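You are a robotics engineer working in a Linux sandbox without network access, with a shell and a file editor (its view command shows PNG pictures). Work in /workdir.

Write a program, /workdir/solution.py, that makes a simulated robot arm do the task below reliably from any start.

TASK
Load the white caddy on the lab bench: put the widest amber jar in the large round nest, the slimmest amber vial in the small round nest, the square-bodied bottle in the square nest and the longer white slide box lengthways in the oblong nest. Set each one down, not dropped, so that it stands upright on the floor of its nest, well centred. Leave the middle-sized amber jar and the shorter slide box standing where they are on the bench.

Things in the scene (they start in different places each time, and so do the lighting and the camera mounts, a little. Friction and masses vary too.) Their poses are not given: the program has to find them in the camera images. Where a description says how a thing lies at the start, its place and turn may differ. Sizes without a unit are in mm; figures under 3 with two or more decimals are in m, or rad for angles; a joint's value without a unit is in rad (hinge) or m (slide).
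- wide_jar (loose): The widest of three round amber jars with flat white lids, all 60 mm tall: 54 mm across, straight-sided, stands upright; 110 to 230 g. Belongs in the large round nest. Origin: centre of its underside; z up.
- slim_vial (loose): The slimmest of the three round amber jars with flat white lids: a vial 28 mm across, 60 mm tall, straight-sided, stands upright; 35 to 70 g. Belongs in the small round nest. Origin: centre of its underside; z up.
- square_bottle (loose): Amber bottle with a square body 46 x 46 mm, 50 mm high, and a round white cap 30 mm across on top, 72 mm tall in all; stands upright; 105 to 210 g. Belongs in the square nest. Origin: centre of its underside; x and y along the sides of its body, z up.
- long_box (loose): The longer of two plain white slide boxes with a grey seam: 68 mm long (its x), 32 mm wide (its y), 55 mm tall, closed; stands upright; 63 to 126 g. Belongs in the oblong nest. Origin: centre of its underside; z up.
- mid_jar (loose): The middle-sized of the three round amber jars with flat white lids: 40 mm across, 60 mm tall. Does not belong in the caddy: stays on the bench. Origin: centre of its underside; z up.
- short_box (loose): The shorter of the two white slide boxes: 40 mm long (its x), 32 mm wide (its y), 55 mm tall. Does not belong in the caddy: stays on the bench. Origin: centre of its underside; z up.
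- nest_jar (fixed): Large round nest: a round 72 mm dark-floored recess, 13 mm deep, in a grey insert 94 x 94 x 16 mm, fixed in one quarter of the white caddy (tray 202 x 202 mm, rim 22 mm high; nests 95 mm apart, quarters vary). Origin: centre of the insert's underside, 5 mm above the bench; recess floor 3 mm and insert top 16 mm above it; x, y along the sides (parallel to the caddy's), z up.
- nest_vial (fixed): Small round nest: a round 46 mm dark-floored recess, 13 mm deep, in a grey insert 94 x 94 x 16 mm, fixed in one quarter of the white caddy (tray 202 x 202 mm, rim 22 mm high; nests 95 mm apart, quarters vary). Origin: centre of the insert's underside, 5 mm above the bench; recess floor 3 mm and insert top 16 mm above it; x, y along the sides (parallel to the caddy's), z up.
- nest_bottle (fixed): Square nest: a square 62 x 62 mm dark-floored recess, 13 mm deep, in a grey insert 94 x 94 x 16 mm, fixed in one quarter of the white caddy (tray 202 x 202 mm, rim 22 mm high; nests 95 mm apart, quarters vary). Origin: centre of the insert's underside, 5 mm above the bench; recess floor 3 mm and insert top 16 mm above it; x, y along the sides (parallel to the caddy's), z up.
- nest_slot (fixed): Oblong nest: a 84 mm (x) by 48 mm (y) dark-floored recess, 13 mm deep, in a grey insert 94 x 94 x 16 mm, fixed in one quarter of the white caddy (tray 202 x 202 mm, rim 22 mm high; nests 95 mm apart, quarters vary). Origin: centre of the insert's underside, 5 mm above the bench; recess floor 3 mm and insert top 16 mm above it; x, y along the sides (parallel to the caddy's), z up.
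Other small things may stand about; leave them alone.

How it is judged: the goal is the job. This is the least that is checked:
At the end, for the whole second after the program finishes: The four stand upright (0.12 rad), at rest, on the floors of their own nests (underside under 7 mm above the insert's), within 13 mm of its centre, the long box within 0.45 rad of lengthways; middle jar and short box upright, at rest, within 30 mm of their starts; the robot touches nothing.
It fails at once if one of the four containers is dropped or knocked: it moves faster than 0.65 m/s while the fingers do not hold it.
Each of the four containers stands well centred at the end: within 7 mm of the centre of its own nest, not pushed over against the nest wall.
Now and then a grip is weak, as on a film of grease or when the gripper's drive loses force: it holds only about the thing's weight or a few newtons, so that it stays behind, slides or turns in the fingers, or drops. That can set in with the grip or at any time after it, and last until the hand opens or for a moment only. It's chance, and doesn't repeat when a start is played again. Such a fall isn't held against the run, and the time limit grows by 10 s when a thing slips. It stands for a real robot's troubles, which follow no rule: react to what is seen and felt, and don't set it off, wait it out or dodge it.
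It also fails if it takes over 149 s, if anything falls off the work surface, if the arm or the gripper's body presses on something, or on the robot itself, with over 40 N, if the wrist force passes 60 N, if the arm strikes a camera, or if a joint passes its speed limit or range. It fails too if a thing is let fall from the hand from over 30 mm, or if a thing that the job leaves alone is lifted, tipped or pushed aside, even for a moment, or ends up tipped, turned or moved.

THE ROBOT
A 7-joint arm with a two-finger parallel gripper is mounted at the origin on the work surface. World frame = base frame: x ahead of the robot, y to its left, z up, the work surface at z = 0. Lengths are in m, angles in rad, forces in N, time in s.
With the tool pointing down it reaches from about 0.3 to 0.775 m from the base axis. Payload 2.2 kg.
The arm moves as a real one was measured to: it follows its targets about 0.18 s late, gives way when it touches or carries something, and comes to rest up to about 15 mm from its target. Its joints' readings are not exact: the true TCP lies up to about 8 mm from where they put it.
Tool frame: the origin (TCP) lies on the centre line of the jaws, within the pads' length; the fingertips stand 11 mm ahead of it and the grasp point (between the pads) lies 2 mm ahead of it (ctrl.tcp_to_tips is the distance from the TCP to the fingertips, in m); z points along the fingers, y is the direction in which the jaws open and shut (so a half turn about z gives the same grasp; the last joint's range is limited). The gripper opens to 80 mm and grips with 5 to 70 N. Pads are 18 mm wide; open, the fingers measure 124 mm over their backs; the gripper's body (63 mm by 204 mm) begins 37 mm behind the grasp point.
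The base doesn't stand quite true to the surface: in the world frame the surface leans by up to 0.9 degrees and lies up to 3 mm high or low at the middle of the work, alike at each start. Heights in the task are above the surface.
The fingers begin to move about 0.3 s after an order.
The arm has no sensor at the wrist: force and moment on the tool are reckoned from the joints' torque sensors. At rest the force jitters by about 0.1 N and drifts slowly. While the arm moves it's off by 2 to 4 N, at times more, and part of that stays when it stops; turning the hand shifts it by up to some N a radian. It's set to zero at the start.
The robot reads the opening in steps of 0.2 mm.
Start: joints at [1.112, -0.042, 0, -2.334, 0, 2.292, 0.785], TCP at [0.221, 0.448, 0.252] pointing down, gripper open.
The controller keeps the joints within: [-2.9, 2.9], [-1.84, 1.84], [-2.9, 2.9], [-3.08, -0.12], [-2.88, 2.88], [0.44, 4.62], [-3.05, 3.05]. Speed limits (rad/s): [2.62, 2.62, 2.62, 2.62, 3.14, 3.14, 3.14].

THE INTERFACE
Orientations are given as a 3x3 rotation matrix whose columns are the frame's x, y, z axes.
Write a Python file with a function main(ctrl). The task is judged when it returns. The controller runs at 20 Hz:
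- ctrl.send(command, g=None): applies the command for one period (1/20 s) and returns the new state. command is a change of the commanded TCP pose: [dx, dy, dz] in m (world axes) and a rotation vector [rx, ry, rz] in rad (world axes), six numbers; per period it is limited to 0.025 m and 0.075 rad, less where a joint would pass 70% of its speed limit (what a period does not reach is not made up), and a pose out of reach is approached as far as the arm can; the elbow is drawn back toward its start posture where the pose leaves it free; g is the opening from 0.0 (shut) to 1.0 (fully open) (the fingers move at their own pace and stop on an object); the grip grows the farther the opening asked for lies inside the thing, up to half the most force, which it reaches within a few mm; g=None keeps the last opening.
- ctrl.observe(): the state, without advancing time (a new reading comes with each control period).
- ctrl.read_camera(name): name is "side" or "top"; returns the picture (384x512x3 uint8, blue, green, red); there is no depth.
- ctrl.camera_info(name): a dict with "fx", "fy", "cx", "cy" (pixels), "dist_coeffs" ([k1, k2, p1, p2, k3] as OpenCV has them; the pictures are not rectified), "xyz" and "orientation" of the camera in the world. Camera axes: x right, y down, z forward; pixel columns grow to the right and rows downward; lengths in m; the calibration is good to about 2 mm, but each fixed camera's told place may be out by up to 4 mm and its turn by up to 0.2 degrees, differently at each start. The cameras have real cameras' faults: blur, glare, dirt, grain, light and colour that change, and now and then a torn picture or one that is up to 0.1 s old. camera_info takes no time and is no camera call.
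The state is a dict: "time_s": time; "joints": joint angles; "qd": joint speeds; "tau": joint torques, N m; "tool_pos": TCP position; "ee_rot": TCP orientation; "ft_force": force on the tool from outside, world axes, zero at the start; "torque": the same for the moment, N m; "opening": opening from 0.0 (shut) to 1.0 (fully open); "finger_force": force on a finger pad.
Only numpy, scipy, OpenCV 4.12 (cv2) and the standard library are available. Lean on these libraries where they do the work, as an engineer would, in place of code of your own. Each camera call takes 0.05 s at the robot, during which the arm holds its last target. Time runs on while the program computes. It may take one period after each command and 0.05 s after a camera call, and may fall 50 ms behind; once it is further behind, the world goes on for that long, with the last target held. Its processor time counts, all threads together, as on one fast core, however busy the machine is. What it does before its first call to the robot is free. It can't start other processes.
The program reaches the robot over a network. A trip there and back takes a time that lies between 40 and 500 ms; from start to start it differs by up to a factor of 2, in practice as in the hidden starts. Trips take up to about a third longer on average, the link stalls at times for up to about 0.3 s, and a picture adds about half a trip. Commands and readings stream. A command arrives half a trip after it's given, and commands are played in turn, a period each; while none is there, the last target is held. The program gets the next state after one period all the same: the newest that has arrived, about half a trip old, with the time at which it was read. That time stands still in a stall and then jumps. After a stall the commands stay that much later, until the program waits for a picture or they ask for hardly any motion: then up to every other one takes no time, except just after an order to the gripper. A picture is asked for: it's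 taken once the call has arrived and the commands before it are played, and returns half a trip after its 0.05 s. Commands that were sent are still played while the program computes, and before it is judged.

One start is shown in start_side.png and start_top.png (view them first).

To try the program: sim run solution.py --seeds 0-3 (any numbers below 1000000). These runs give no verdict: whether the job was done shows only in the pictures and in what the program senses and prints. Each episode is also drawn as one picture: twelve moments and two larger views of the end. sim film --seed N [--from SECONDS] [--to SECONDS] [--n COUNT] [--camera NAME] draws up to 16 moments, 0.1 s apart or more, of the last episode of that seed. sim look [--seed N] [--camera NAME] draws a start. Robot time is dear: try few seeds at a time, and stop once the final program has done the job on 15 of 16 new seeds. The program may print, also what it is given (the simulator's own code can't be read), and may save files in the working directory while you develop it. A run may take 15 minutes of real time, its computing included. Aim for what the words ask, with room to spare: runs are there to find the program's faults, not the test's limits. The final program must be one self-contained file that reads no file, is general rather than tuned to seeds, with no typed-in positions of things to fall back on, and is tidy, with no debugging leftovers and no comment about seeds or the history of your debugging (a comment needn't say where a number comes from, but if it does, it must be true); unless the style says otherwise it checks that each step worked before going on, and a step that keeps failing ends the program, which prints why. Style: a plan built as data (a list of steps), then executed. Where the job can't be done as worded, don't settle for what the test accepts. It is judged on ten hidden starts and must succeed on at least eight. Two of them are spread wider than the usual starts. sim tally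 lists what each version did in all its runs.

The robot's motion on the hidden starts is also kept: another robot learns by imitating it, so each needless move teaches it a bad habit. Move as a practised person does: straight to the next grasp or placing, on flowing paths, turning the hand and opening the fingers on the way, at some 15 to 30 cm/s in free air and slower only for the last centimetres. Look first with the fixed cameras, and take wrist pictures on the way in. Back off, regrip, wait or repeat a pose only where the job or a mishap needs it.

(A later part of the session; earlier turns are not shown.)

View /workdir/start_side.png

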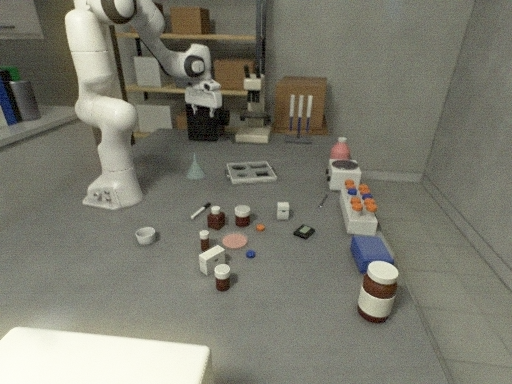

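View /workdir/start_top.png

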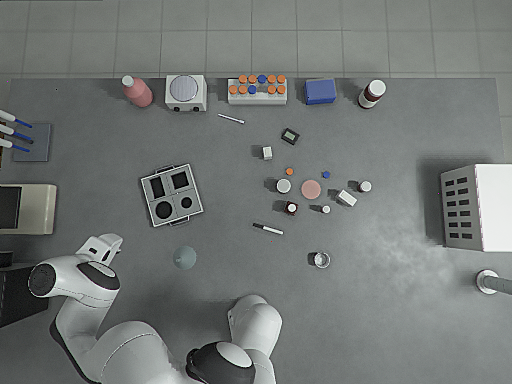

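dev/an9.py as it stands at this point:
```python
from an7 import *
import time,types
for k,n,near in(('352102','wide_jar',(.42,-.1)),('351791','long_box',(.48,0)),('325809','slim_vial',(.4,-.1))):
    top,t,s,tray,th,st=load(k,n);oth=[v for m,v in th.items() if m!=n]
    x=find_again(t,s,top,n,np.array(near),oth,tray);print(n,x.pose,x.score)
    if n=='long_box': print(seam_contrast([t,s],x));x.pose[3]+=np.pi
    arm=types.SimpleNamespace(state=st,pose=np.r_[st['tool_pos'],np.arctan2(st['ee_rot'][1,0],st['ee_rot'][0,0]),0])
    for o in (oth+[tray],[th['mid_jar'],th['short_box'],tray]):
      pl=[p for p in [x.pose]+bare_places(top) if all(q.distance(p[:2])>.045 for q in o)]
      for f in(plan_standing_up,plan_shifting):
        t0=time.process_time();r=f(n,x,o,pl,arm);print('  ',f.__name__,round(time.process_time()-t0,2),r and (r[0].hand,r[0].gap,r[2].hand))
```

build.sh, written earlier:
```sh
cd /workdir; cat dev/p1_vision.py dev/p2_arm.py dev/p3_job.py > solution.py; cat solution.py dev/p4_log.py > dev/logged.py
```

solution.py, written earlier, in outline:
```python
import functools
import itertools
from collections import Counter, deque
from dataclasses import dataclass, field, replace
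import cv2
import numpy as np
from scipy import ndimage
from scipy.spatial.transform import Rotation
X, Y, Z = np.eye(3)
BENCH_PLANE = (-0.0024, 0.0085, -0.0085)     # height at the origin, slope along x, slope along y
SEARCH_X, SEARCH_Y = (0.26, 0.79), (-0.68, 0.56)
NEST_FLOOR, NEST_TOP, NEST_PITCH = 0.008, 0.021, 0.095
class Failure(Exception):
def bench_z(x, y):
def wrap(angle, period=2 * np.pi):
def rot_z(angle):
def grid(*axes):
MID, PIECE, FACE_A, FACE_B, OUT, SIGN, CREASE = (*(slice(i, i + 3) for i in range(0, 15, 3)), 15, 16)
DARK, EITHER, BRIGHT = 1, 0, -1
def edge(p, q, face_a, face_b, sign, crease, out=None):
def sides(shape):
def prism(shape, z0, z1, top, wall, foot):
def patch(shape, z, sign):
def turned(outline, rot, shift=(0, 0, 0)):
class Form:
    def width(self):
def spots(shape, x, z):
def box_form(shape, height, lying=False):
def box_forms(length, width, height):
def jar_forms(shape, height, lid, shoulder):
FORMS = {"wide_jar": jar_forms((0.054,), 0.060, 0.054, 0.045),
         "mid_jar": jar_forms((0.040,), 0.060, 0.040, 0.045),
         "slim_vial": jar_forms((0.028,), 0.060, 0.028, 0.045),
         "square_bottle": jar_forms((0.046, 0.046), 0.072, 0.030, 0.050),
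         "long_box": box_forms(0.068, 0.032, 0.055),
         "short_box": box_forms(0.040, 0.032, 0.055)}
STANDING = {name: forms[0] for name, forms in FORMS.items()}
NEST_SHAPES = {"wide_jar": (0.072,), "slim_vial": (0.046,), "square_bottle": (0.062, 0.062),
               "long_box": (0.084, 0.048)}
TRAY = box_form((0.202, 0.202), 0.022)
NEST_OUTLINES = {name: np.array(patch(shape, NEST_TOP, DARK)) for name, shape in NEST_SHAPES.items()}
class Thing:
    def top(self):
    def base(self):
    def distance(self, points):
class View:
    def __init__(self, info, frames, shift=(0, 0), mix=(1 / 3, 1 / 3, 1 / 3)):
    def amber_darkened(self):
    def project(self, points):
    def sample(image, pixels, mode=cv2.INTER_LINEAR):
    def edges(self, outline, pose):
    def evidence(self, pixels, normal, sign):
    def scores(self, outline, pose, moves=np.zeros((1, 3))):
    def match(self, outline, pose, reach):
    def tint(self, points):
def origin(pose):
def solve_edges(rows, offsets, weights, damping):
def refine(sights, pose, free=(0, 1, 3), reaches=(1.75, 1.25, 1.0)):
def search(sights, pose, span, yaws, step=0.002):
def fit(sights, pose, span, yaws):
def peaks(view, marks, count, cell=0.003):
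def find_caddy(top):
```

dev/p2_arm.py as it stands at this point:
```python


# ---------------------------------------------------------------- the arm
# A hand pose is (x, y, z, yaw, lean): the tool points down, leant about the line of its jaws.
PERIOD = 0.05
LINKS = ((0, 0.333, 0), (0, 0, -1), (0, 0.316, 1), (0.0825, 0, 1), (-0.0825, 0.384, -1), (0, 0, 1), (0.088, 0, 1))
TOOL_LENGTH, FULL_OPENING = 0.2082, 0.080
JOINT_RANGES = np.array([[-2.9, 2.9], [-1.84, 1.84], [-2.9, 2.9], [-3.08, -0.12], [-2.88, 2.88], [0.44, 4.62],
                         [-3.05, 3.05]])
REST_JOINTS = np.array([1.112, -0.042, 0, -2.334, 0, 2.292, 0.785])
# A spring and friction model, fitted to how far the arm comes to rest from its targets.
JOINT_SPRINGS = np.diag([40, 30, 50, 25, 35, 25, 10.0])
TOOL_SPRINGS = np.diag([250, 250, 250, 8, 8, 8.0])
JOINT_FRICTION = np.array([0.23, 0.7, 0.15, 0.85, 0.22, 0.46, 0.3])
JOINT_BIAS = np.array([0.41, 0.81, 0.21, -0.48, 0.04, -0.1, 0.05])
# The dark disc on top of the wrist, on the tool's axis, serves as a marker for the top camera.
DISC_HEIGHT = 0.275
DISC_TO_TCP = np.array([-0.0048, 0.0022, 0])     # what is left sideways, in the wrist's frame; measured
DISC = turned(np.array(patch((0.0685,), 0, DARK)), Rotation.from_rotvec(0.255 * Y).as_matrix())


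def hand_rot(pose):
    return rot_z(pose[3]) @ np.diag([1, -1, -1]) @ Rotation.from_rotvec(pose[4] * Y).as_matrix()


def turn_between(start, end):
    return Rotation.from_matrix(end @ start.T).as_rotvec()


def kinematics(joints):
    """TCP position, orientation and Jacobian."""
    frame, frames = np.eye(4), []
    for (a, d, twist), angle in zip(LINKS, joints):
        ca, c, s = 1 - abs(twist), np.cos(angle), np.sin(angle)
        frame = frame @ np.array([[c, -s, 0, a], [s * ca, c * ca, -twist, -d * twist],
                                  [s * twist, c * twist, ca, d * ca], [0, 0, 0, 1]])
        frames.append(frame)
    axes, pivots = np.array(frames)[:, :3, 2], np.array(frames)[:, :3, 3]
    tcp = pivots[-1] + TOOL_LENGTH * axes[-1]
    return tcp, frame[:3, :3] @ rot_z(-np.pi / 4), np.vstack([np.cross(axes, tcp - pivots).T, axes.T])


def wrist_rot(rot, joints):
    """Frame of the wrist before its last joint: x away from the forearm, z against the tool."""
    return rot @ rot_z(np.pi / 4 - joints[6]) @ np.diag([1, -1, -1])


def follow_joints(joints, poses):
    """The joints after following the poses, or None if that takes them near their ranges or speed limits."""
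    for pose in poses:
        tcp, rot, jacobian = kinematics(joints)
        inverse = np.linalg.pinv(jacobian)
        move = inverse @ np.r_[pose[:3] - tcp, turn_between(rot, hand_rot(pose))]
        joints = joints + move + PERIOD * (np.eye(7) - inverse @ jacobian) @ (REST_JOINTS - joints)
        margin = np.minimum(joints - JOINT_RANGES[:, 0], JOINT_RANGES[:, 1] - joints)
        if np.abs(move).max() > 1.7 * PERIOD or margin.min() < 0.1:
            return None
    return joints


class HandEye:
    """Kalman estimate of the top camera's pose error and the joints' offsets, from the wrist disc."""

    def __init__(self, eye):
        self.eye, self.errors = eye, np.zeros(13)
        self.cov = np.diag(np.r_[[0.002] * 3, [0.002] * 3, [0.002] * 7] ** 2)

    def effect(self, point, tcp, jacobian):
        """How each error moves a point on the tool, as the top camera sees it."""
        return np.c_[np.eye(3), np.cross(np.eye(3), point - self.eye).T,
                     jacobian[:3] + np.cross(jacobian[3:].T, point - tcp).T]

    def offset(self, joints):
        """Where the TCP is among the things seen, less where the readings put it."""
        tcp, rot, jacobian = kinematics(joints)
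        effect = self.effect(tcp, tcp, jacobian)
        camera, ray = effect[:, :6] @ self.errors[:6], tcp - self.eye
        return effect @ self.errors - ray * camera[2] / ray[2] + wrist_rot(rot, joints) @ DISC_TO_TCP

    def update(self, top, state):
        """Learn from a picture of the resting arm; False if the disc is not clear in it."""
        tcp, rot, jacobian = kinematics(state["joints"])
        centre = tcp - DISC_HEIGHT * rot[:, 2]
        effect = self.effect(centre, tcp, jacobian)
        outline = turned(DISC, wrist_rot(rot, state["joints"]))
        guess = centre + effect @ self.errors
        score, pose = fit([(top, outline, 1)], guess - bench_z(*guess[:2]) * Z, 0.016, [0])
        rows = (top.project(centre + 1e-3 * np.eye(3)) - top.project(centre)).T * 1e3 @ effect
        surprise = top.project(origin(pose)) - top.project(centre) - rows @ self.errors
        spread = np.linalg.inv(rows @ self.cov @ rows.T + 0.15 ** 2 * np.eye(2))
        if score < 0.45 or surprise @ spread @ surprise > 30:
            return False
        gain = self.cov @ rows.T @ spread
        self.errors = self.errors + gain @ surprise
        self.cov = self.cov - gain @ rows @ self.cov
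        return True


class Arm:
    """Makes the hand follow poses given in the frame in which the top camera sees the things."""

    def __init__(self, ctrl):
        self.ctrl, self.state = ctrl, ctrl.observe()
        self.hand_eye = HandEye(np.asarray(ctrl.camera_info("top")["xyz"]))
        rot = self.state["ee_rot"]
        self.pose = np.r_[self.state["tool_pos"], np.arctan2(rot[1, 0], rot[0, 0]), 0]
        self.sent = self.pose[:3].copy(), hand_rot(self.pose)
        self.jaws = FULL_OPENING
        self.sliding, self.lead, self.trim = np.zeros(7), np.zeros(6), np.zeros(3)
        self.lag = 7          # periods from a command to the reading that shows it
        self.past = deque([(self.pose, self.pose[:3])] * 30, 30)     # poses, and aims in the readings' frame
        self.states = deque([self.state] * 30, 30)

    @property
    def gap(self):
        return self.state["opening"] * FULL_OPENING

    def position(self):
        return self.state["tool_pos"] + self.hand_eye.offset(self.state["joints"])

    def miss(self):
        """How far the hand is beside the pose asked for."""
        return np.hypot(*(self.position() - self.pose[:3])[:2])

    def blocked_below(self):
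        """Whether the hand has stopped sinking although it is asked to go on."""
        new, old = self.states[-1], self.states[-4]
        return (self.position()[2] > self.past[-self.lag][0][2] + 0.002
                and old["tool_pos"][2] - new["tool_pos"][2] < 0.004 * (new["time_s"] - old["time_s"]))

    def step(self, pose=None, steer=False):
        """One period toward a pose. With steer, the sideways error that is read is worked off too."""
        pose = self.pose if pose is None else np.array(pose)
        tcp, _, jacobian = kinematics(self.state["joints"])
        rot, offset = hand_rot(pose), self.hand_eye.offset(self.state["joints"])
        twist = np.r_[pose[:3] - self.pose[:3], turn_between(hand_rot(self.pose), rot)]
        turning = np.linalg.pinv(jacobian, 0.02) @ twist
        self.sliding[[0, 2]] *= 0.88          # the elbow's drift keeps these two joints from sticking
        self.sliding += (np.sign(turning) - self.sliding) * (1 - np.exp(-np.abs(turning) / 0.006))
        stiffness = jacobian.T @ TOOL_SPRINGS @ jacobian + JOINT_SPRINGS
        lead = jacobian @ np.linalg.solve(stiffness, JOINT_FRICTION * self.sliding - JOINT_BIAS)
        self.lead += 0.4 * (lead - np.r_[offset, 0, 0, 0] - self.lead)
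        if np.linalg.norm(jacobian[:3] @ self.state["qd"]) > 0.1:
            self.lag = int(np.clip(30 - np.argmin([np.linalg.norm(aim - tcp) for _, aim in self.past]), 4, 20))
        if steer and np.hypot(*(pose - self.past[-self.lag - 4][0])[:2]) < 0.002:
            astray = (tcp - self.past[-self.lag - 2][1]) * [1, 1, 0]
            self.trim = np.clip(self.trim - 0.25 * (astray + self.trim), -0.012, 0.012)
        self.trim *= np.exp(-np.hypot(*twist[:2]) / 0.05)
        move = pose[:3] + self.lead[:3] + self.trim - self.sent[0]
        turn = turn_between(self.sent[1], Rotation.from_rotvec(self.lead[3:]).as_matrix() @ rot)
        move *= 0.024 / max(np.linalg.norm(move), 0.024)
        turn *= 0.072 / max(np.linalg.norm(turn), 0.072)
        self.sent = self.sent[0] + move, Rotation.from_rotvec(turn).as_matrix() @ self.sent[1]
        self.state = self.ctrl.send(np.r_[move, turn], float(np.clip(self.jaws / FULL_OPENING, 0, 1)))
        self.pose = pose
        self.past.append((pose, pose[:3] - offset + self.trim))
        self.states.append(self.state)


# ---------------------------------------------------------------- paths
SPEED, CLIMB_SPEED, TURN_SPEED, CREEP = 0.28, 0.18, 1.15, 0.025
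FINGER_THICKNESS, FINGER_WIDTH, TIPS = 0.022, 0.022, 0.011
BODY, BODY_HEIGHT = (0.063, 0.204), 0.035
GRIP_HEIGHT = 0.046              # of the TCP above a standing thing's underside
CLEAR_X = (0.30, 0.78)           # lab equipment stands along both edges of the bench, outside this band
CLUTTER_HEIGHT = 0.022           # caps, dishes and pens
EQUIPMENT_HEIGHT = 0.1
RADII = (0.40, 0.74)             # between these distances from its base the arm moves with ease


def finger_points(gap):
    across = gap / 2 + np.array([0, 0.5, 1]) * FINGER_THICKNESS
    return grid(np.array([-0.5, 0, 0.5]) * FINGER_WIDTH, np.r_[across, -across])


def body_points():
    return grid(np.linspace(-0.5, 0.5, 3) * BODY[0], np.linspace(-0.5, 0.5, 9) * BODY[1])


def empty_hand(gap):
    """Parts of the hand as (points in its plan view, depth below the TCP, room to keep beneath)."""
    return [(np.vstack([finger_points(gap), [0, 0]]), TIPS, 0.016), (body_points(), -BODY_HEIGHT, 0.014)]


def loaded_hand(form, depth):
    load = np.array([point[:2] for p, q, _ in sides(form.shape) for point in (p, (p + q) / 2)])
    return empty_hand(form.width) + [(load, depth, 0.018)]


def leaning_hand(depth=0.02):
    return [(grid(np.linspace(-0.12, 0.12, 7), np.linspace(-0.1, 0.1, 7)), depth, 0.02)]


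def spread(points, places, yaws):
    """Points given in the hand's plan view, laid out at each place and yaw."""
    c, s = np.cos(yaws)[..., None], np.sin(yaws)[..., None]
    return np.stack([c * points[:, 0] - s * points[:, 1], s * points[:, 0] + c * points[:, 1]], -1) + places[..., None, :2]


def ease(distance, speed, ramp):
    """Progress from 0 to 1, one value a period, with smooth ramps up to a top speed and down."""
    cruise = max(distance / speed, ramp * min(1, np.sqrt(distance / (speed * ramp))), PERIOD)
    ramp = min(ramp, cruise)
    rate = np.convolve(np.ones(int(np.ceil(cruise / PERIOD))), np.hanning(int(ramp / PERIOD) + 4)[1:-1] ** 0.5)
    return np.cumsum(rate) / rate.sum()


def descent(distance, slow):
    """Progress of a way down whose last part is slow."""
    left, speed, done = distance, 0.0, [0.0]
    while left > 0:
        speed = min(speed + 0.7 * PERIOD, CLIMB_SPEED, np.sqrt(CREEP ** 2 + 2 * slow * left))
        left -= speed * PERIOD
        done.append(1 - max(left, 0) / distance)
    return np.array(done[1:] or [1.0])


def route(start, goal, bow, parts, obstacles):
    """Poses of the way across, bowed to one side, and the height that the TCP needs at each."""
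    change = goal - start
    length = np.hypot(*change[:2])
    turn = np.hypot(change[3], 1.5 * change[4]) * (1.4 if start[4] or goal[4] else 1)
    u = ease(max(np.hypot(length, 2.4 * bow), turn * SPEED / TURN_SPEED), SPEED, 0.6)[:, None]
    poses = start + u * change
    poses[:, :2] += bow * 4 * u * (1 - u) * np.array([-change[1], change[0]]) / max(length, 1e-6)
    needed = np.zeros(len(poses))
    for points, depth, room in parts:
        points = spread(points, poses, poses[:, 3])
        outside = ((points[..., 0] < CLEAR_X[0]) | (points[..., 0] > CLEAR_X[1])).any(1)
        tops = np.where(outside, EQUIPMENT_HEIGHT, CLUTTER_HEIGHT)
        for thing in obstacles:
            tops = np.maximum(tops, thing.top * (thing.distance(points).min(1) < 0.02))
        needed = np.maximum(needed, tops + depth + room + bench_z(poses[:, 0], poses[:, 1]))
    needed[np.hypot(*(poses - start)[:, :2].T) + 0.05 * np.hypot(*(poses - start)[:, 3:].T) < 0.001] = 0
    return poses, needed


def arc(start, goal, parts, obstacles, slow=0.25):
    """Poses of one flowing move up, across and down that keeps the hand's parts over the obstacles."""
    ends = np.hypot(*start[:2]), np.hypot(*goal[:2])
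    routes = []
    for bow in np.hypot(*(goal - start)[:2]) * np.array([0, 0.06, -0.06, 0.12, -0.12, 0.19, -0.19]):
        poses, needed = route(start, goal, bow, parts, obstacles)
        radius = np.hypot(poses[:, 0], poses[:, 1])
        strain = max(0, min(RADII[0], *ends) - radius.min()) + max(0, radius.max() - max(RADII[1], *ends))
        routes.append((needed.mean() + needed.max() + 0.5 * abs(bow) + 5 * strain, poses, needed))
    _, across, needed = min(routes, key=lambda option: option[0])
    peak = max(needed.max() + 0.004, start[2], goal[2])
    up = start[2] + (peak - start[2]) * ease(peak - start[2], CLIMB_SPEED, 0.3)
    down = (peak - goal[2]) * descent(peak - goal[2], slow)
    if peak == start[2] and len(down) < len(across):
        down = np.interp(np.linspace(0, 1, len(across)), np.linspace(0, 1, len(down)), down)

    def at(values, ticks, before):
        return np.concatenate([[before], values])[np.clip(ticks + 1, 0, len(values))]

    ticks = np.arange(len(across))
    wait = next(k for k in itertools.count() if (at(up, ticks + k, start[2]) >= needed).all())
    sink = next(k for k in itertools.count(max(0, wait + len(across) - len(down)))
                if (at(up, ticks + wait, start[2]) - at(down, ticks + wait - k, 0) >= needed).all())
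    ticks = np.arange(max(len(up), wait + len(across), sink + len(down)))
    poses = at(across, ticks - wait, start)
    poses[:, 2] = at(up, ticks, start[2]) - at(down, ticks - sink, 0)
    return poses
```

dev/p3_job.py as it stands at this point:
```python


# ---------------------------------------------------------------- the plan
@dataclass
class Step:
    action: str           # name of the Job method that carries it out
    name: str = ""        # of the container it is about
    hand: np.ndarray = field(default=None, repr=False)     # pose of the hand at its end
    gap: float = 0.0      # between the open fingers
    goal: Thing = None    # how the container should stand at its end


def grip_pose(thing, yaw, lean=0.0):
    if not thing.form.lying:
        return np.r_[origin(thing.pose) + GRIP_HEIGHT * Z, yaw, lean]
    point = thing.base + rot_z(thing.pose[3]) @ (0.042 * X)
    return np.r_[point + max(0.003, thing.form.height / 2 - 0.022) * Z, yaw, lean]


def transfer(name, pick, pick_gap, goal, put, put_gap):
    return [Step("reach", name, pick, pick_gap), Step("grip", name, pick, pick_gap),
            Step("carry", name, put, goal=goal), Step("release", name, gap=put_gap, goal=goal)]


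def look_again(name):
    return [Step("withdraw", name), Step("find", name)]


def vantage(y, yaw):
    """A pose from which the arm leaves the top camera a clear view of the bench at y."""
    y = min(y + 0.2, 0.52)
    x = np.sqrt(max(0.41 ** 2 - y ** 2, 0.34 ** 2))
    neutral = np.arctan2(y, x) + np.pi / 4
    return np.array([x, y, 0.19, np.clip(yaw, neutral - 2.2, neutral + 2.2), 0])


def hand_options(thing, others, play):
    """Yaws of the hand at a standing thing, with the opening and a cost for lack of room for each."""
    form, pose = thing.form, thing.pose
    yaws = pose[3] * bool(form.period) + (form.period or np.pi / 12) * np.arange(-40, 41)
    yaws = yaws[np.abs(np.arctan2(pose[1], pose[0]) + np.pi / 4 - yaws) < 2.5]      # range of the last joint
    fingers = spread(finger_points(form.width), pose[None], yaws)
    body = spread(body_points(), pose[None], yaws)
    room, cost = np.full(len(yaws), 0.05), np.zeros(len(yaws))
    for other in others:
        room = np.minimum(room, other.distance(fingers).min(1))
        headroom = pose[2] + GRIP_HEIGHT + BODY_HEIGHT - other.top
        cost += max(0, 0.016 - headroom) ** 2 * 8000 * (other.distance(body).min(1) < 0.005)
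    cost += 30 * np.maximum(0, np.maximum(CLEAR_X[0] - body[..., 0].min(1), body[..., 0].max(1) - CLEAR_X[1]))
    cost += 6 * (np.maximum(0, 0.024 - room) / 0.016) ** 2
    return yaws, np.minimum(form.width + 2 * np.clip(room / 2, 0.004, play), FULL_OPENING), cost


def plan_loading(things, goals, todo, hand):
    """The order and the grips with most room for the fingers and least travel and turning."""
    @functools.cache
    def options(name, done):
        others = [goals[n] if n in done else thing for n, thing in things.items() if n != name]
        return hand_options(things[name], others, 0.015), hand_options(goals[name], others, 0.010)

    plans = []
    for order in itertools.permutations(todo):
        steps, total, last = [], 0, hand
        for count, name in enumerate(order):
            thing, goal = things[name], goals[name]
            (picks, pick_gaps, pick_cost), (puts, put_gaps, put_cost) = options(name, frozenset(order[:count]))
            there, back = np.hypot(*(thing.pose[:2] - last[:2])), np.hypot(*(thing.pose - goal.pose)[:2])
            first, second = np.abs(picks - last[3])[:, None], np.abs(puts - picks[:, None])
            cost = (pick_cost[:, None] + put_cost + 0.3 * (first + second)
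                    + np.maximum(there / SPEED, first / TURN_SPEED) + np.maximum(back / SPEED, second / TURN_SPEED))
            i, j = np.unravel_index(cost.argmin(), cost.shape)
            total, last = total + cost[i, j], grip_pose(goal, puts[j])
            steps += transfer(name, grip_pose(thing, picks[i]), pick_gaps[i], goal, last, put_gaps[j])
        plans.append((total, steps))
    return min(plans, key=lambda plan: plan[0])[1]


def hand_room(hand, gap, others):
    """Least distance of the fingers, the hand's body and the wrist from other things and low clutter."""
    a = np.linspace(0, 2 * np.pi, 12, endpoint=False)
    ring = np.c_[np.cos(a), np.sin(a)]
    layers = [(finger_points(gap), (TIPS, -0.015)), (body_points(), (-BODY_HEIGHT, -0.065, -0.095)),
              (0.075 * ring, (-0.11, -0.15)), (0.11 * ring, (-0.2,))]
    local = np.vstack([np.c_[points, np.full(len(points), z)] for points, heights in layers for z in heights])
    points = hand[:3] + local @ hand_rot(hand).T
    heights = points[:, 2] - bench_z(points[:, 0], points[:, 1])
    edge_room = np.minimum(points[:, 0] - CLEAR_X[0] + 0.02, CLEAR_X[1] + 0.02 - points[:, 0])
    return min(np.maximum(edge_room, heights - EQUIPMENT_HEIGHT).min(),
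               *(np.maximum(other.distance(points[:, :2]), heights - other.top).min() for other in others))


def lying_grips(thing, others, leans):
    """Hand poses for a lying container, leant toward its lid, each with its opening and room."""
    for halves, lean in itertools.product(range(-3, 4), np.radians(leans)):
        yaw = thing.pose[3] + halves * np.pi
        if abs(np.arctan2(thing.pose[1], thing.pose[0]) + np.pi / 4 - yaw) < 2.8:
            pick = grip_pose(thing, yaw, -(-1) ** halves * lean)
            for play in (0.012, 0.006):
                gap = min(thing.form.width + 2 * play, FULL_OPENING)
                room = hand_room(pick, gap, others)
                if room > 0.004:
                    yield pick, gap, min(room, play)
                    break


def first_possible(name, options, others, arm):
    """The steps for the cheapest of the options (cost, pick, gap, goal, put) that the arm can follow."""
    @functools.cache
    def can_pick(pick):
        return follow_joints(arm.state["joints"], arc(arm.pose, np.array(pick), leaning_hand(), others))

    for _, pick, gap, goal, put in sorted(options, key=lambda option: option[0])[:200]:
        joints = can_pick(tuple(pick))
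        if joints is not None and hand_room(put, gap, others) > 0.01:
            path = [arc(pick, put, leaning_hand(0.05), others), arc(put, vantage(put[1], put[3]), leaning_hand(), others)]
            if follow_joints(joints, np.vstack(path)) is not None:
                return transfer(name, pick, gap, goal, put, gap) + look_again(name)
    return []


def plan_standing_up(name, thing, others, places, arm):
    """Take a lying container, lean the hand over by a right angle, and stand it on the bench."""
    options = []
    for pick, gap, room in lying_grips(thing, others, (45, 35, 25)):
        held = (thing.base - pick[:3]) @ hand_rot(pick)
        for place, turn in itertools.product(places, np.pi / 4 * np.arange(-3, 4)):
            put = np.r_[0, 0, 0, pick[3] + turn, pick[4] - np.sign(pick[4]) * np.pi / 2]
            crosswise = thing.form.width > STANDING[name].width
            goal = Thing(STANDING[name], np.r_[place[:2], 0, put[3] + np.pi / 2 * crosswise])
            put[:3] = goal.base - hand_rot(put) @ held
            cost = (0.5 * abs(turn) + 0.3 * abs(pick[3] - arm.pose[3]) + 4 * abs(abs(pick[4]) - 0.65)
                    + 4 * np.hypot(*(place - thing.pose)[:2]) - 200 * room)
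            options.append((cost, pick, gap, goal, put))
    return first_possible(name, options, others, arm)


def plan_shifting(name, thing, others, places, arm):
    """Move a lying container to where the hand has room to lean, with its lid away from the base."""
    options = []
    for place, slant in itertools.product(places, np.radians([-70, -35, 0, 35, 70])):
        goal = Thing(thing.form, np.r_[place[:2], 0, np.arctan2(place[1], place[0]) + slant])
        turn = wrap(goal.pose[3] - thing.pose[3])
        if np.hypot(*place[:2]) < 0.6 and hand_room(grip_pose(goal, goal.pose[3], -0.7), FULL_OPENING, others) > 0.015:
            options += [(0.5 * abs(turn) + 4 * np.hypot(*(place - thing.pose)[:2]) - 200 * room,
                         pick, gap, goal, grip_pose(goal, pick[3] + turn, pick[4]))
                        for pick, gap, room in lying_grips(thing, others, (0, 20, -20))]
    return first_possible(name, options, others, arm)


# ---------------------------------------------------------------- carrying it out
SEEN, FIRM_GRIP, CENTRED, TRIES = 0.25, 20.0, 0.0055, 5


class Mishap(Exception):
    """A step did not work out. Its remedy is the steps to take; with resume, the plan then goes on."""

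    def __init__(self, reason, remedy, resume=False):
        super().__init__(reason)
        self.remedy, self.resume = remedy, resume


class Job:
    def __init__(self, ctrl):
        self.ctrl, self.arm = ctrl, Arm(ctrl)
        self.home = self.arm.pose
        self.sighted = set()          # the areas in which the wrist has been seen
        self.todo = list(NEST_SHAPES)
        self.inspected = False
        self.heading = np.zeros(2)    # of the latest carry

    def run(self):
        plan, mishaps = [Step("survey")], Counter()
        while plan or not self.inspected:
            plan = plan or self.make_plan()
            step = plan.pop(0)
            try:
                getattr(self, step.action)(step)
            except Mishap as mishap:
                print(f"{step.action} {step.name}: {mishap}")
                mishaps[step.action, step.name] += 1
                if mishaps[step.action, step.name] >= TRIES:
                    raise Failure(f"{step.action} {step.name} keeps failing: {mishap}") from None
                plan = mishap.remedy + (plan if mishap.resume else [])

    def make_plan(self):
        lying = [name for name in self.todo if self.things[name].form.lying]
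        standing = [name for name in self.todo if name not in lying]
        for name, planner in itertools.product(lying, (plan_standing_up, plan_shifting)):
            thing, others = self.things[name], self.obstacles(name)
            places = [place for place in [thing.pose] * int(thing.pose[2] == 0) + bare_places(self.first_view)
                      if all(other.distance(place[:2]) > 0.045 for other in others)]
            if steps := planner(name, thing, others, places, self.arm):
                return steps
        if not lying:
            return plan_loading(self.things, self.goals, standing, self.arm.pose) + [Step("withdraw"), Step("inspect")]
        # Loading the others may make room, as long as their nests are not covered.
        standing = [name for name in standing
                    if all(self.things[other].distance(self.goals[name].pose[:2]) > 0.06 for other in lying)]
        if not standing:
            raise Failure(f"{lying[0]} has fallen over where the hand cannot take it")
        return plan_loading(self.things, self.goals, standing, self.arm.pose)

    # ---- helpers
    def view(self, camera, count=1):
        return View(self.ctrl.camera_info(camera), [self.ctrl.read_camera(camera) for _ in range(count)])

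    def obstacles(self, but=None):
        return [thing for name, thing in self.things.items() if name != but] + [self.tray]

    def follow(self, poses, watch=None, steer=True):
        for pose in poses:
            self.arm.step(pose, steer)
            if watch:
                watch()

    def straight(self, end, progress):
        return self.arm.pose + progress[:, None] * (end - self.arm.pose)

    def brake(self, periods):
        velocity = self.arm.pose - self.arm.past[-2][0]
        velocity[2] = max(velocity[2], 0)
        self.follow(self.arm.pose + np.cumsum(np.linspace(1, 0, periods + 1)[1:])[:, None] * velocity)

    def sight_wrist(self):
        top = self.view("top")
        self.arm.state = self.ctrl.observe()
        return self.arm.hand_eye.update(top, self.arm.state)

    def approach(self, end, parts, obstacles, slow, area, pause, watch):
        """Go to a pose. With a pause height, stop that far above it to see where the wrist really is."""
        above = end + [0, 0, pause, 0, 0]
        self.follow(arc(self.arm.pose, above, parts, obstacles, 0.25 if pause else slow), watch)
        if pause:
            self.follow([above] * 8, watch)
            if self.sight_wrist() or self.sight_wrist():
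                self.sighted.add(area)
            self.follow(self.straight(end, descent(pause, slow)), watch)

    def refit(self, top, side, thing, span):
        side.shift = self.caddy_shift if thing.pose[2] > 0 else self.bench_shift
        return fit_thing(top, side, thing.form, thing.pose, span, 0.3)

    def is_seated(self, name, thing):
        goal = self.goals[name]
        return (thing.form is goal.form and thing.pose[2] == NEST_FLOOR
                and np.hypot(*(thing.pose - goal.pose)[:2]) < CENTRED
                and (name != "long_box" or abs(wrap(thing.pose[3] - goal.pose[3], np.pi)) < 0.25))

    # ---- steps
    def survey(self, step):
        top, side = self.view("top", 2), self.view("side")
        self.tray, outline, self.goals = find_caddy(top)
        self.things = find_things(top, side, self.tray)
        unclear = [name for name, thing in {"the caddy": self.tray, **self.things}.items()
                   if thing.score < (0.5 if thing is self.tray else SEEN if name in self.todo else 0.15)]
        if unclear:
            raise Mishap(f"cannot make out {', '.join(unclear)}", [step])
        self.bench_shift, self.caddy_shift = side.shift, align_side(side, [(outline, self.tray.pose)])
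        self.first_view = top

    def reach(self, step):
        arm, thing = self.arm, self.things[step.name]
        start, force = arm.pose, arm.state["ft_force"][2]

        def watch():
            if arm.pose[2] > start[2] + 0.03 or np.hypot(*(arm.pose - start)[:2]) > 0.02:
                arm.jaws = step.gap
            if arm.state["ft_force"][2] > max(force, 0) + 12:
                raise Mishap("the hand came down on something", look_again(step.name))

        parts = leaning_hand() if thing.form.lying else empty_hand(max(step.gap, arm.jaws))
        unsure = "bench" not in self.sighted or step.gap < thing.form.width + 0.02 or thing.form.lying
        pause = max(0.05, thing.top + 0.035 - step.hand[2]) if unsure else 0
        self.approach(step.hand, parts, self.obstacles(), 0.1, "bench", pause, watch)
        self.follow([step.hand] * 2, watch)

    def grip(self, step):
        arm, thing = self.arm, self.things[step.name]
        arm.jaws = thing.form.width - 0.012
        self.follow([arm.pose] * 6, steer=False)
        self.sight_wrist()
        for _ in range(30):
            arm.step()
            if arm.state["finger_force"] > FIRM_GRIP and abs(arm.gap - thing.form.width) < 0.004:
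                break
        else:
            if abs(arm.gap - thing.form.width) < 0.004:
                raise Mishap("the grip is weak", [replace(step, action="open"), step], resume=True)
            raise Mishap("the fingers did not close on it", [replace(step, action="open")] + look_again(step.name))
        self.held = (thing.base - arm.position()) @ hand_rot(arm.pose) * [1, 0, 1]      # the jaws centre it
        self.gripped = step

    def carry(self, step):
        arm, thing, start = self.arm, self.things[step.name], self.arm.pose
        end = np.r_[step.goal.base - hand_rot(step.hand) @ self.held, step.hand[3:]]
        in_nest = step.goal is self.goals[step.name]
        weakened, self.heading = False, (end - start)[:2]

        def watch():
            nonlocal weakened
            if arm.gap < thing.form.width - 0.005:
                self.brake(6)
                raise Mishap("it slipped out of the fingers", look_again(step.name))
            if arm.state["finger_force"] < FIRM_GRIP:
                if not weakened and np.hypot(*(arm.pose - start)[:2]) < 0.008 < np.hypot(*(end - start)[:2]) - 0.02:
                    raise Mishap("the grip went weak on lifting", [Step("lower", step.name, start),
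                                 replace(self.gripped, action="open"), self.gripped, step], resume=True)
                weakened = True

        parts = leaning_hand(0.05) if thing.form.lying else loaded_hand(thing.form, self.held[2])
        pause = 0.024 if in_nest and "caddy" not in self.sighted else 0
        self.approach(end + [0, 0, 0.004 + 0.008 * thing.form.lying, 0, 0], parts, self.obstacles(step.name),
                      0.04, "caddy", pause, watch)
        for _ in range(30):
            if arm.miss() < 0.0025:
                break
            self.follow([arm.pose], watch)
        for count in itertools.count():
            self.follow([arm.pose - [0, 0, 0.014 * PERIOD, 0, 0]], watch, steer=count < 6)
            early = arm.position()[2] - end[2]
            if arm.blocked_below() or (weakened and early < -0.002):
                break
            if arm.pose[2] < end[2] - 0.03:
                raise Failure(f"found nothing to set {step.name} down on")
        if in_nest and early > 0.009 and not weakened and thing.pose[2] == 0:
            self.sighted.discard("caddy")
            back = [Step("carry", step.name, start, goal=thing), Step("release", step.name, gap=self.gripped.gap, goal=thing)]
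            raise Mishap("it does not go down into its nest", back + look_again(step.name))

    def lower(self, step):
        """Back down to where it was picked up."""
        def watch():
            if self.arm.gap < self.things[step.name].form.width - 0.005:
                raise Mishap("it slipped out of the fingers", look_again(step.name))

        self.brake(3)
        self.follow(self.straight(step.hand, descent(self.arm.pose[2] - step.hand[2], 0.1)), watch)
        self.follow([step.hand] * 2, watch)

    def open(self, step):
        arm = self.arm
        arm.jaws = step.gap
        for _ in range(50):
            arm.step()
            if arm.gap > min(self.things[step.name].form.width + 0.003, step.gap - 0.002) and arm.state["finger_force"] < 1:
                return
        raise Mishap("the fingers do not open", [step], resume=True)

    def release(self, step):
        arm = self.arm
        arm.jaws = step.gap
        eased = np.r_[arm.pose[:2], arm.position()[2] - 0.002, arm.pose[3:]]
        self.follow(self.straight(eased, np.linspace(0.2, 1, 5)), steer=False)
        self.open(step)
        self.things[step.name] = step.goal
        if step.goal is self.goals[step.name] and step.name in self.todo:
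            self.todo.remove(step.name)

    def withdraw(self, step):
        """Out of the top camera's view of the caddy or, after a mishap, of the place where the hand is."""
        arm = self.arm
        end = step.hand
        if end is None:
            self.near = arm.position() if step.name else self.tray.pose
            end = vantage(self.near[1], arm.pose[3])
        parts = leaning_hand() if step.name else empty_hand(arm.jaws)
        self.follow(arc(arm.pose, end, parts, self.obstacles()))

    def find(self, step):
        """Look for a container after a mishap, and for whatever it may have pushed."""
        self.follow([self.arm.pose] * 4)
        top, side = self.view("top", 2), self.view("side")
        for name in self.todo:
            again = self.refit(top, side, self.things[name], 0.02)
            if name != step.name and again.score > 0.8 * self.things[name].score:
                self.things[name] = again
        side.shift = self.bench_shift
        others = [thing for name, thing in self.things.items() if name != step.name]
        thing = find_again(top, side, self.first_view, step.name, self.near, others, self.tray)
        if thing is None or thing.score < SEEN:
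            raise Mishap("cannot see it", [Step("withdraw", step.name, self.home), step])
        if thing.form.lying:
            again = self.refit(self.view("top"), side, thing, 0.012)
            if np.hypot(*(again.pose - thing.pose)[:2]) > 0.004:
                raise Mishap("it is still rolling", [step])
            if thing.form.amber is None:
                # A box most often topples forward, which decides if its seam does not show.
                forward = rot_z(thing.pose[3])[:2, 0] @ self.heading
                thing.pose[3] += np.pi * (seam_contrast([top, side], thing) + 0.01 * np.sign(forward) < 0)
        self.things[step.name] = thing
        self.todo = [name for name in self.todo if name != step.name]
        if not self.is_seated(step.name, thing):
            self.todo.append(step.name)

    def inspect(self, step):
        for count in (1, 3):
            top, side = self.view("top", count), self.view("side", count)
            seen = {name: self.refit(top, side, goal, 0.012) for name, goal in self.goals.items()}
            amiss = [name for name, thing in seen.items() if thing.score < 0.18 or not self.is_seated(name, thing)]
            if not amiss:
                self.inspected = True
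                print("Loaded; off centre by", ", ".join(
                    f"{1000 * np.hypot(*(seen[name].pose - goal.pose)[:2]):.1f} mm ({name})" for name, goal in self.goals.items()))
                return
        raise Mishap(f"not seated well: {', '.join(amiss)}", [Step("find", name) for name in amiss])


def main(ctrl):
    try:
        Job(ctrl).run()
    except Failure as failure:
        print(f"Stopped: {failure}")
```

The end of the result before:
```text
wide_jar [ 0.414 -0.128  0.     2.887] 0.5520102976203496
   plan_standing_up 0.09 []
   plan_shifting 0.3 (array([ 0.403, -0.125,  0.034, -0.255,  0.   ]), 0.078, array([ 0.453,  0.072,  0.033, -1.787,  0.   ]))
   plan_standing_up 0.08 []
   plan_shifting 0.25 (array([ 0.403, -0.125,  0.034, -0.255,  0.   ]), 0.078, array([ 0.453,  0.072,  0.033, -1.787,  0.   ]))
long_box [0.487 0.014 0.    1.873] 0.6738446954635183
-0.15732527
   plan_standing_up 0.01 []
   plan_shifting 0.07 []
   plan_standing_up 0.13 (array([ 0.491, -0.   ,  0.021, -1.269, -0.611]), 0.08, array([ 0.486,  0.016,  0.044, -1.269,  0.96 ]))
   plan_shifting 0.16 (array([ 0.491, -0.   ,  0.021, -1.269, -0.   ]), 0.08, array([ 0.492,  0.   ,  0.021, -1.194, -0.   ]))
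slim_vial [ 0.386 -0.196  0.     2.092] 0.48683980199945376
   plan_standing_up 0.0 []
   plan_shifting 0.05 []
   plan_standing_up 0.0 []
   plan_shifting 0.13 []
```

```bash
cd /workdir; cat >> dev/an9.py <<'E'
far=Thing(TRAY,np.array([5,5,0,0.]))
for lean in(45,25,0,-20):
    h=grip_pose(x,x.pose[3],-np.radians(lean));print(lean,'edge',hand_room(h,.05,[far]),{m:round(hand_room(h,.05,[v]),3) for m,v in th.items() if m!=n})
print({m:v.pose for m,v in th.items()})
E
OPENBLAS_NUM_THREADS=1 python3 dev/an9.py | tail -5
```

```text
45 edge -0.03303228126346523 {'wide_jar': np.float64(-0.033), 'mid_jar': np.float64(-0.033), 'square_bottle': np.float64(-0.033), 'long_box': np.float64(-0.033), 'short_box': np.float64(-0.033)}
25 edge -0.016386152885229117 {'wide_jar': np.float64(-0.016), 'mid_jar': np.float64(-0.016), 'square_bottle': np.float64(-0.016), 'long_box': np.float64(-0.016), 'short_box': np.float64(-0.016)}
0 edge -0.004177270739399681 {'wide_jar': np.float64(-0.004), 'mid_jar': np.float64(-0.004), 'square_bottle': np.float64(-0.004), 'long_box': np.float64(-0.004), 'short_box': np.float64(-0.004)}
-20 edge 0.0027293216464624286 {'wide_jar': np.float64(0.003), 'mid_jar': np.float64(0.003), 'square_bottle': np.float64(0.003), 'long_box': np.float64(-0.006), 'short_box': np.float64(0.003)}
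{'wide_jar': array([ 0.558, -0.106,  0.   ,  0.   ]), 'mid_jar': array([ 0.367, -0.311,  0.   ,  0.   ]), 'slim_vial': array([ 0.37 , -0.402,  0.   ,  0.   ]), 'square_bottle': array([ 0.48 , -0.28 ,  0.   , -0.124]), 'long_box': array([ 0.459, -0.167,  0.   ,  2.565]), 'short_box': array([ 0.458, -0.03 ,  0.   ,  1.315])}
```

```bash
cd /workdir; python3 - <<'E'
p='dev/p2_arm.py';s=open(p).read()
s=s.replace("CLEAR_X = (0.30, 0.78)           # lab equipment stands along both edges of the bench, outside this band\n","")
s=s.replace("EQUIPMENT_HEIGHT = 0.1\n","EQUIPMENT_HEIGHT = 0.1           # glassware and instruments around the work area\n")
s=s.replace('''def finger_points''','''def inside_work_area(points):
    """How far points lie within the part of the bench that is free of tall equipment."""
    x, y = points[..., 0], points[..., 1]
    return np.minimum(x - np.where(y > 0.05, 0.29, 0.245), 0.79 - x)


def finger_points''')
s=s.replace('''        outside = ((points[..., 0] < CLEAR_X[0]) | (points[..., 0] > CLEAR_X[1])).any(1)
        tops = np.where(outside,''','''        tops = np.where(inside_work_area(points).min(1) < 0.01,''')
open(p,'w').write(s)
p='dev/p3_job.py';s=open(p).read()
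s=s.replace("np.maximum(0, np.maximum(CLEAR_X[0] - body[..., 0].min(1), body[..., 0].max(1) - CLEAR_X[1]))","np.maximum(0, 0.01 - inside_work_area(body).min(1))")
s=s.replace("    edge_room = np.minimum(points[:, 0] - CLEAR_X[0] + 0.02, CLEAR_X[1] + 0.02 - points[:, 0])\n","").replace("np.maximum(edge_room,","np.maximum(inside_work_area(points),").replace("from other things and low clutter","from the equipment and other things")
open(p,'w').write(s)
E
sh dev/build.sh; sim run dev/dropped.py --seeds 20-22
```

```text
seed 20: ran (91.04 s, 2.63 s of it while the program computed)
  peaks (forces smoothed over 0.04 s; joint_speed as a share of its limit): {'wrist_N': 10.97, 'joint_speed': 0.46}
  printed:
    log 352102
    inject wide_jar 0.23
    carry wide_jar: it slipped out of the fingers
      found (True, (0.06, 0.054), array([ 0.419, -0.122,  0.   ,  2.935]), np.float64(0.53)) 44.3
      found (True, (0.06, 0.054), array([0.452, 0.06 , 0.   , 1.403]), np.float64(0.58)) 59.2
      found (False, (0.054,), array([0.54 , 0.087, 0.   , 0.   ]), np.float64(0.55)) 77.5
    Loaded; off centre by 1.2 mm (wide_jar), 0.5 mm (slim_vial), 1.3 mm (square_bottle), 5.0 mm (long_box)
    scores 0.54 0.67 0.63 0.65
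    WEAK 1 (42.0583, 'carry wide_jar', 15.9) (42.0583, 'carry wide_jar', 15.9)
seed 21: ran (79.7 s, 3.48 s of it while the program computed)
  peaks (forces smoothed over 0.04 s; joint_speed as a share of its limit): {'wrist_N': 6.69, 'joint_speed': 0.69}
  printed:
    log 351791
    inject long_box 0.22
    carry long_box: it slipped out of the fingers
      found (True, (0.055, 0.068), array([0.486, 0.015, 0.   , 1.851]), np.float64(0.68)) 11.5
      found (False, (0.068, 0.032), array([0.487, 0.023, 0.   , 0.268]), np.float64(0.61)) 54.7
    inspect : not seated well: long_box
      found (False, (0.068, 0.032), array([0.658, 0.292, 0.008, 2.833]), np.float64(0.47)) 68.1
    Loaded; off centre by 1.1 mm (wide_jar), 1.6 mm (slim_vial), 1.0 mm (square_bottle), 1.6 mm (long_box)
    scores 0.64 0.61 0.59 0.48 0.66 0.61 0.60 0.51 0.65 0.60 0.59 0.45
    WEAK 1 (8.8667, 'carry long_box', 3.2) (8.8667, 'carry long_box', 3.2)
seed 22: ran (84.55 s, 3.01 s of it while the program computed)
  peaks (forces smoothed over 0.04 s; joint_speed as a share of its limit): {'wrist_N': 8.46, 'joint_speed': 0.64}
  printed:
    log 325809
    inject slim_vial 0.2
    carry slim_vial: it slipped out of the fingers
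      found (True, (0.06, 0.028), array([ 0.383, -0.203,  0.   ,  2.182]), np.float64(0.48)) 11.8
      found (True, (0.06, 0.028), array([0.422, 0.025, 0.   , 1.268]), np.float64(0.52)) 28.0
      found (False, (0.028,), array([0.506, 0.053, 0.   , 0.   ]), np.float64(0.52)) 44.6
    Loaded; off centre by 1.3 mm (wide_jar), 1.6 mm (slim_vial), 2.4 mm (square_bottle), 2.1 mm (long_box)
    scores 0.57 0.72 0.47 0.50
    WEAK 1 (9.6167, 'carry slim_vial', 1.1) (9.6167, 'carry slim_vial', 1.1)
seed 20 drawn, picture: /workdir/pics/film_46_20.png
seed 21 drawn, picture: /workdir/pics/film_46_21.png
seed 22 drawn, picture: /workdir/pics/film_46_22.png
3 run
```

View /workdir/pics/film_46_21.png

```bash
cd /workdir; cat > dev/an10.py <<'E'
import sys;sys.path.insert(0,'.')
from solution import *
import pickle,glob
np.set_printoptions(suppress=True,linewidth=200,precision=1)
n=sys.argv[1]
for f in sorted(glob.glob('runs/*.pkl')+glob.glob('old/*.pkl')):
    d=pickle.load(open(f,'rb'));L=d['log'];P=d['pics'];I=d['info']
    R=[i for i,l in enumerate(L) if l['tag']=='release '+n and L[i-1]['tag'][:4]=='carr']
    if not R: continue
    top,side=View(I['top'],[P[0][1],P[1][1]]),View(I['side'],[P[2][1]])
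    tray,o,G=find_caddy(top);th=find_things(top,side,tray);align_side(side,[(o,tray.pose)]);g=G[n]
    for r in R:
        l=L[r]
        if np.hypot(*(l['ref'][:2]-g.pose[:2]))>.02: continue
        ii=[i for i in range(4,len(P)) if P[i][0]=='side' and P[i-1][0]=='top' and P[i][3]>r and L[P[i][3]-1]['tag'][:4]=='with']
        if not ii: continue
        i=ii[0];b=fit_thing(View(I['top'],[P[i-1][1]]),View(I['side'],[P[i][1]],side.shift),g.form,g.pose,.012,.3)
        gi=max(j for j in range(r) if L[j]['tag'][:4]=='grip');Rr=l['ee_rot'];a=L[gi]
        e=(origin(b.pose)-l['ref'][:3]*0-origin(g.pose))@Rr;miss=(l['tool_pos']+l['off']-l['ref'][:3])@Rr
        held=(origin(th[n].pose)-a['tool_pos']-a['off'])@a['ee_rot']
        rr=max(j for j in range(r,r+25) if L[j]['finger_force']>5)
        tilt=(Rr.T@Z-a['ee_rot'].T@Z)[:2]*1e3
        print(f[-10:-4],'err',e[:2]*1e3,'miss',miss[:2]*1e3,'held',held*1e3,'tilt',tilt,'dz',round((l['tool_pos']+l['off']-origin(g.pose))[2]*1e3+held[2]*-1e3,1),'Fz',round(L[rr]['ft_force'][2],1),'after',(L[rr+8]['tool_pos']-l['tool_pos'])@Rr*1e3,'F',round(min(x['finger_force'] for x in L[gi:r])),'turn',round(l['ref'][3]-a['ref'][3],1),'r',round(np.hypot(*g.pose[:2]),2))
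E
python3 dev/an10.py long_box
```

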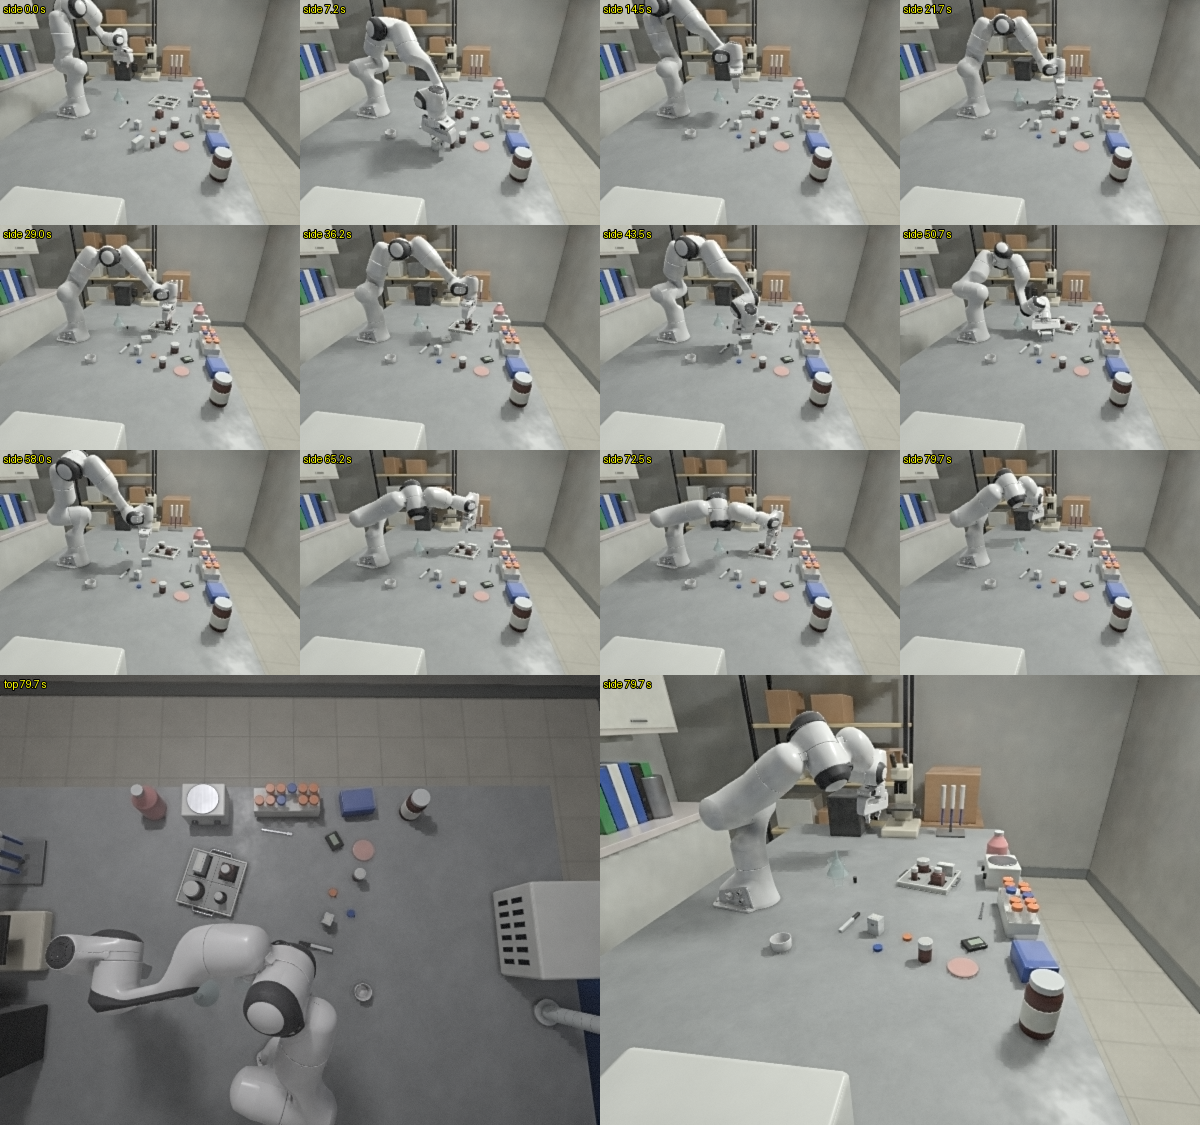

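```text
318254 err [0.  0.1] miss [-0.5 -0.1] held [-0.8 -5.1 47.7] tilt [-3.8 -0.7] dz -1.0 Fz 1.8 after [ 0.7 -0.1  0.1] F 34 turn -1.4 r 0.64
320846 err [-2.6  0.8] miss [0.5 1. ] held [-1.2 -0.7 45.2] tilt [-5.4 15.1] dz -2.6 Fz 4.6 after [ 0.  -0.8  0.1] F 35 turn 0.9 r 0.55
321463 err [-1.3  0.5] miss [ 0.2 -0.4] held [-0.9 -0.4 46.9] tilt [-4.8 -0.3] dz 0.2 Fz 4.8 after [-0.  -0.4 -0.1] F 35 turn -0.9 r 0.51
326103 err [-1.   0.7] miss [0.1 0.3] held [-0.5 -0.3 45.7] tilt [-0.2 18. ] dz -1.3 Fz 4.2 after [-0.  -0.2 -0. ] F 35 turn 0.2 r 0.63
327794 err [-1.   0.9] miss [-0.8 -0. ] held [ 0.4 -1.1 46. ] tilt [-2.5 -5.1] dz -1.1 Fz 5.8 after [-0.4 -0.1  0. ] F 35 turn 0.5 r 0.47
328882 err [ 4.9 -0.8] miss [0.4 0.6] held [-1.5  0.1 48.1] tilt [-3.2  0.8] dz 0.3 Fz 2.6 after [0.3 0.8 0.1] F 35 turn 0.4 r 0.69
329818 err [0.  0.1] miss [-1.3 -0.3] held [ 0.4 -1.1 45.4] tilt [-5.1 -7.5] dz -1.1 Fz 5.7 after [ 0.6  0.8 -0. ] F 35 turn 0.6 r 0.55
330502 err [-1.2  1.6] miss [ 1.  -0.5] held [-1.4  0.  45.3] tilt [-10.7   7.5] dz -0.7 Fz 3.9 after [0.6 0.6 0. ] F 35 turn -0.4 r 0.64
336028 err [-2.8 -1.3] miss [-1.3  0.6] held [-0.7 -1.3 46. ] tilt [ -7.2 -10.2] dz -1.5 Fz 4.5 after [0.4 0.6 0. ] F 35 turn 0.4 r 0.59
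340495 err [-1.5  0.7] miss [-1.1  0.9] held [-2.1  0.1 47.7] tilt [-4.3  1.2] dz 0.2 Fz 4.5 after [ 0.4  0.4 -0.1] F 34 turn -0.3 r 0.56
343754 err [-5.7 -0.6] miss [ 0.4 -0.5] held [-1.5  0.2 46.8] tilt [-2.3 -0.4] dz -1.3 Fz 2.6 after [ 0.3  0.8 -0. ] F 35 turn -0.3 r 0.59
351278 err [-6.5  0.4] miss [-1.1  0.2] held [ 0.8 -0.9 45.9] tilt [ 4.1 -7.6] dz -1.3 Fz 5.7 after [ 0.1 -0.6  0.2] F 35 turn 1.5 r 0.56
351278 err [ 4.3 -0.8] miss [1.4 0.1] held [ -29.  -301.2   53.1] tilt [2.6 2.4] dz -7.0 Fz 4.3 after [-0.1  0.  -0. ] F 35 turn 0.0 r 0.56
351843 err [ 0.8 -0.5] miss [1.5 0.6] held [ 0.1  1.7 45.5] tilt [ 7.3 13.1] dz -4.8 Fz 3.5 after [ 0.1  0.1 -0. ] F 10 turn 1.0 r 0.56
354089 err [-1.   0.4] miss [0.8 0. ] held [-0.6  1.1 45.8] tilt [-9.4  5.5] dz -0.3 Fz 3.8 after [0.4 0.5 0. ] F 35 turn -0.1 r 0.63
356395 err [-0.4 -0.8] miss [ 0.5 -0.7] held [-1.1 -0.7 46.6] tilt [ 5.2 -2.4] dz 2.5 Fz 5.0 after [ 0.1 -0.4 -0. ] F 7 turn -1.2 r 0.51
357861 err [-0.2  1.2] miss [-0.3  0.6] held [-1.4 -1.6 46.2] tilt [ -5. -11.] dz -0.2 Fz 4.4 after [-0.1 -0.4  0.3] F 34 turn 1.4 r 0.61
325809 err [-0.1 -2.1] miss [-0.5 -0.8] held [ 6.4 -0.5 46.9] tilt [ 0.  -8.5] dz 0.4 Fz 5.4 after [-0.1  0.2  0.3] F 31 turn 0.7 r 0.65
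342761 err [0.  0.6] miss [-1.1 -0. ] held [-0.4 -1.1 45.4] tilt [ -6.3 -13.7] dz -1.0 Fz 6.7 after [0.7 0.9 0.3] F 35 turn 0.6 r 0.69
351791 err [-5.  -2.6] miss [-0.6 -0.7] held [-60.6 347.   46.6] tilt [-17.8  22.9] dz 1.7 Fz 3.1 after [ 0.1 -0.1  1.5] F 34 turn -0.6 r 0.72
351791 err [ 0.1 -1.6] miss [-0.9  0.7] held [ 89.1 635.6  49.6] tilt [-2.6  1.4] dz -4.4 Fz 4.9 after [0.7 0.2 0.1] F 34 turn 0.0 r 0.72
352102 err [-4.9  1.2] miss [-0.3  0.8] held [-0.3  1.2 44.6] tilt [-10.8  10.2] dz -0.4 Fz 4.3 after [0.1 0.1 0.1] F 35 turn -0.9 r 0.64
```

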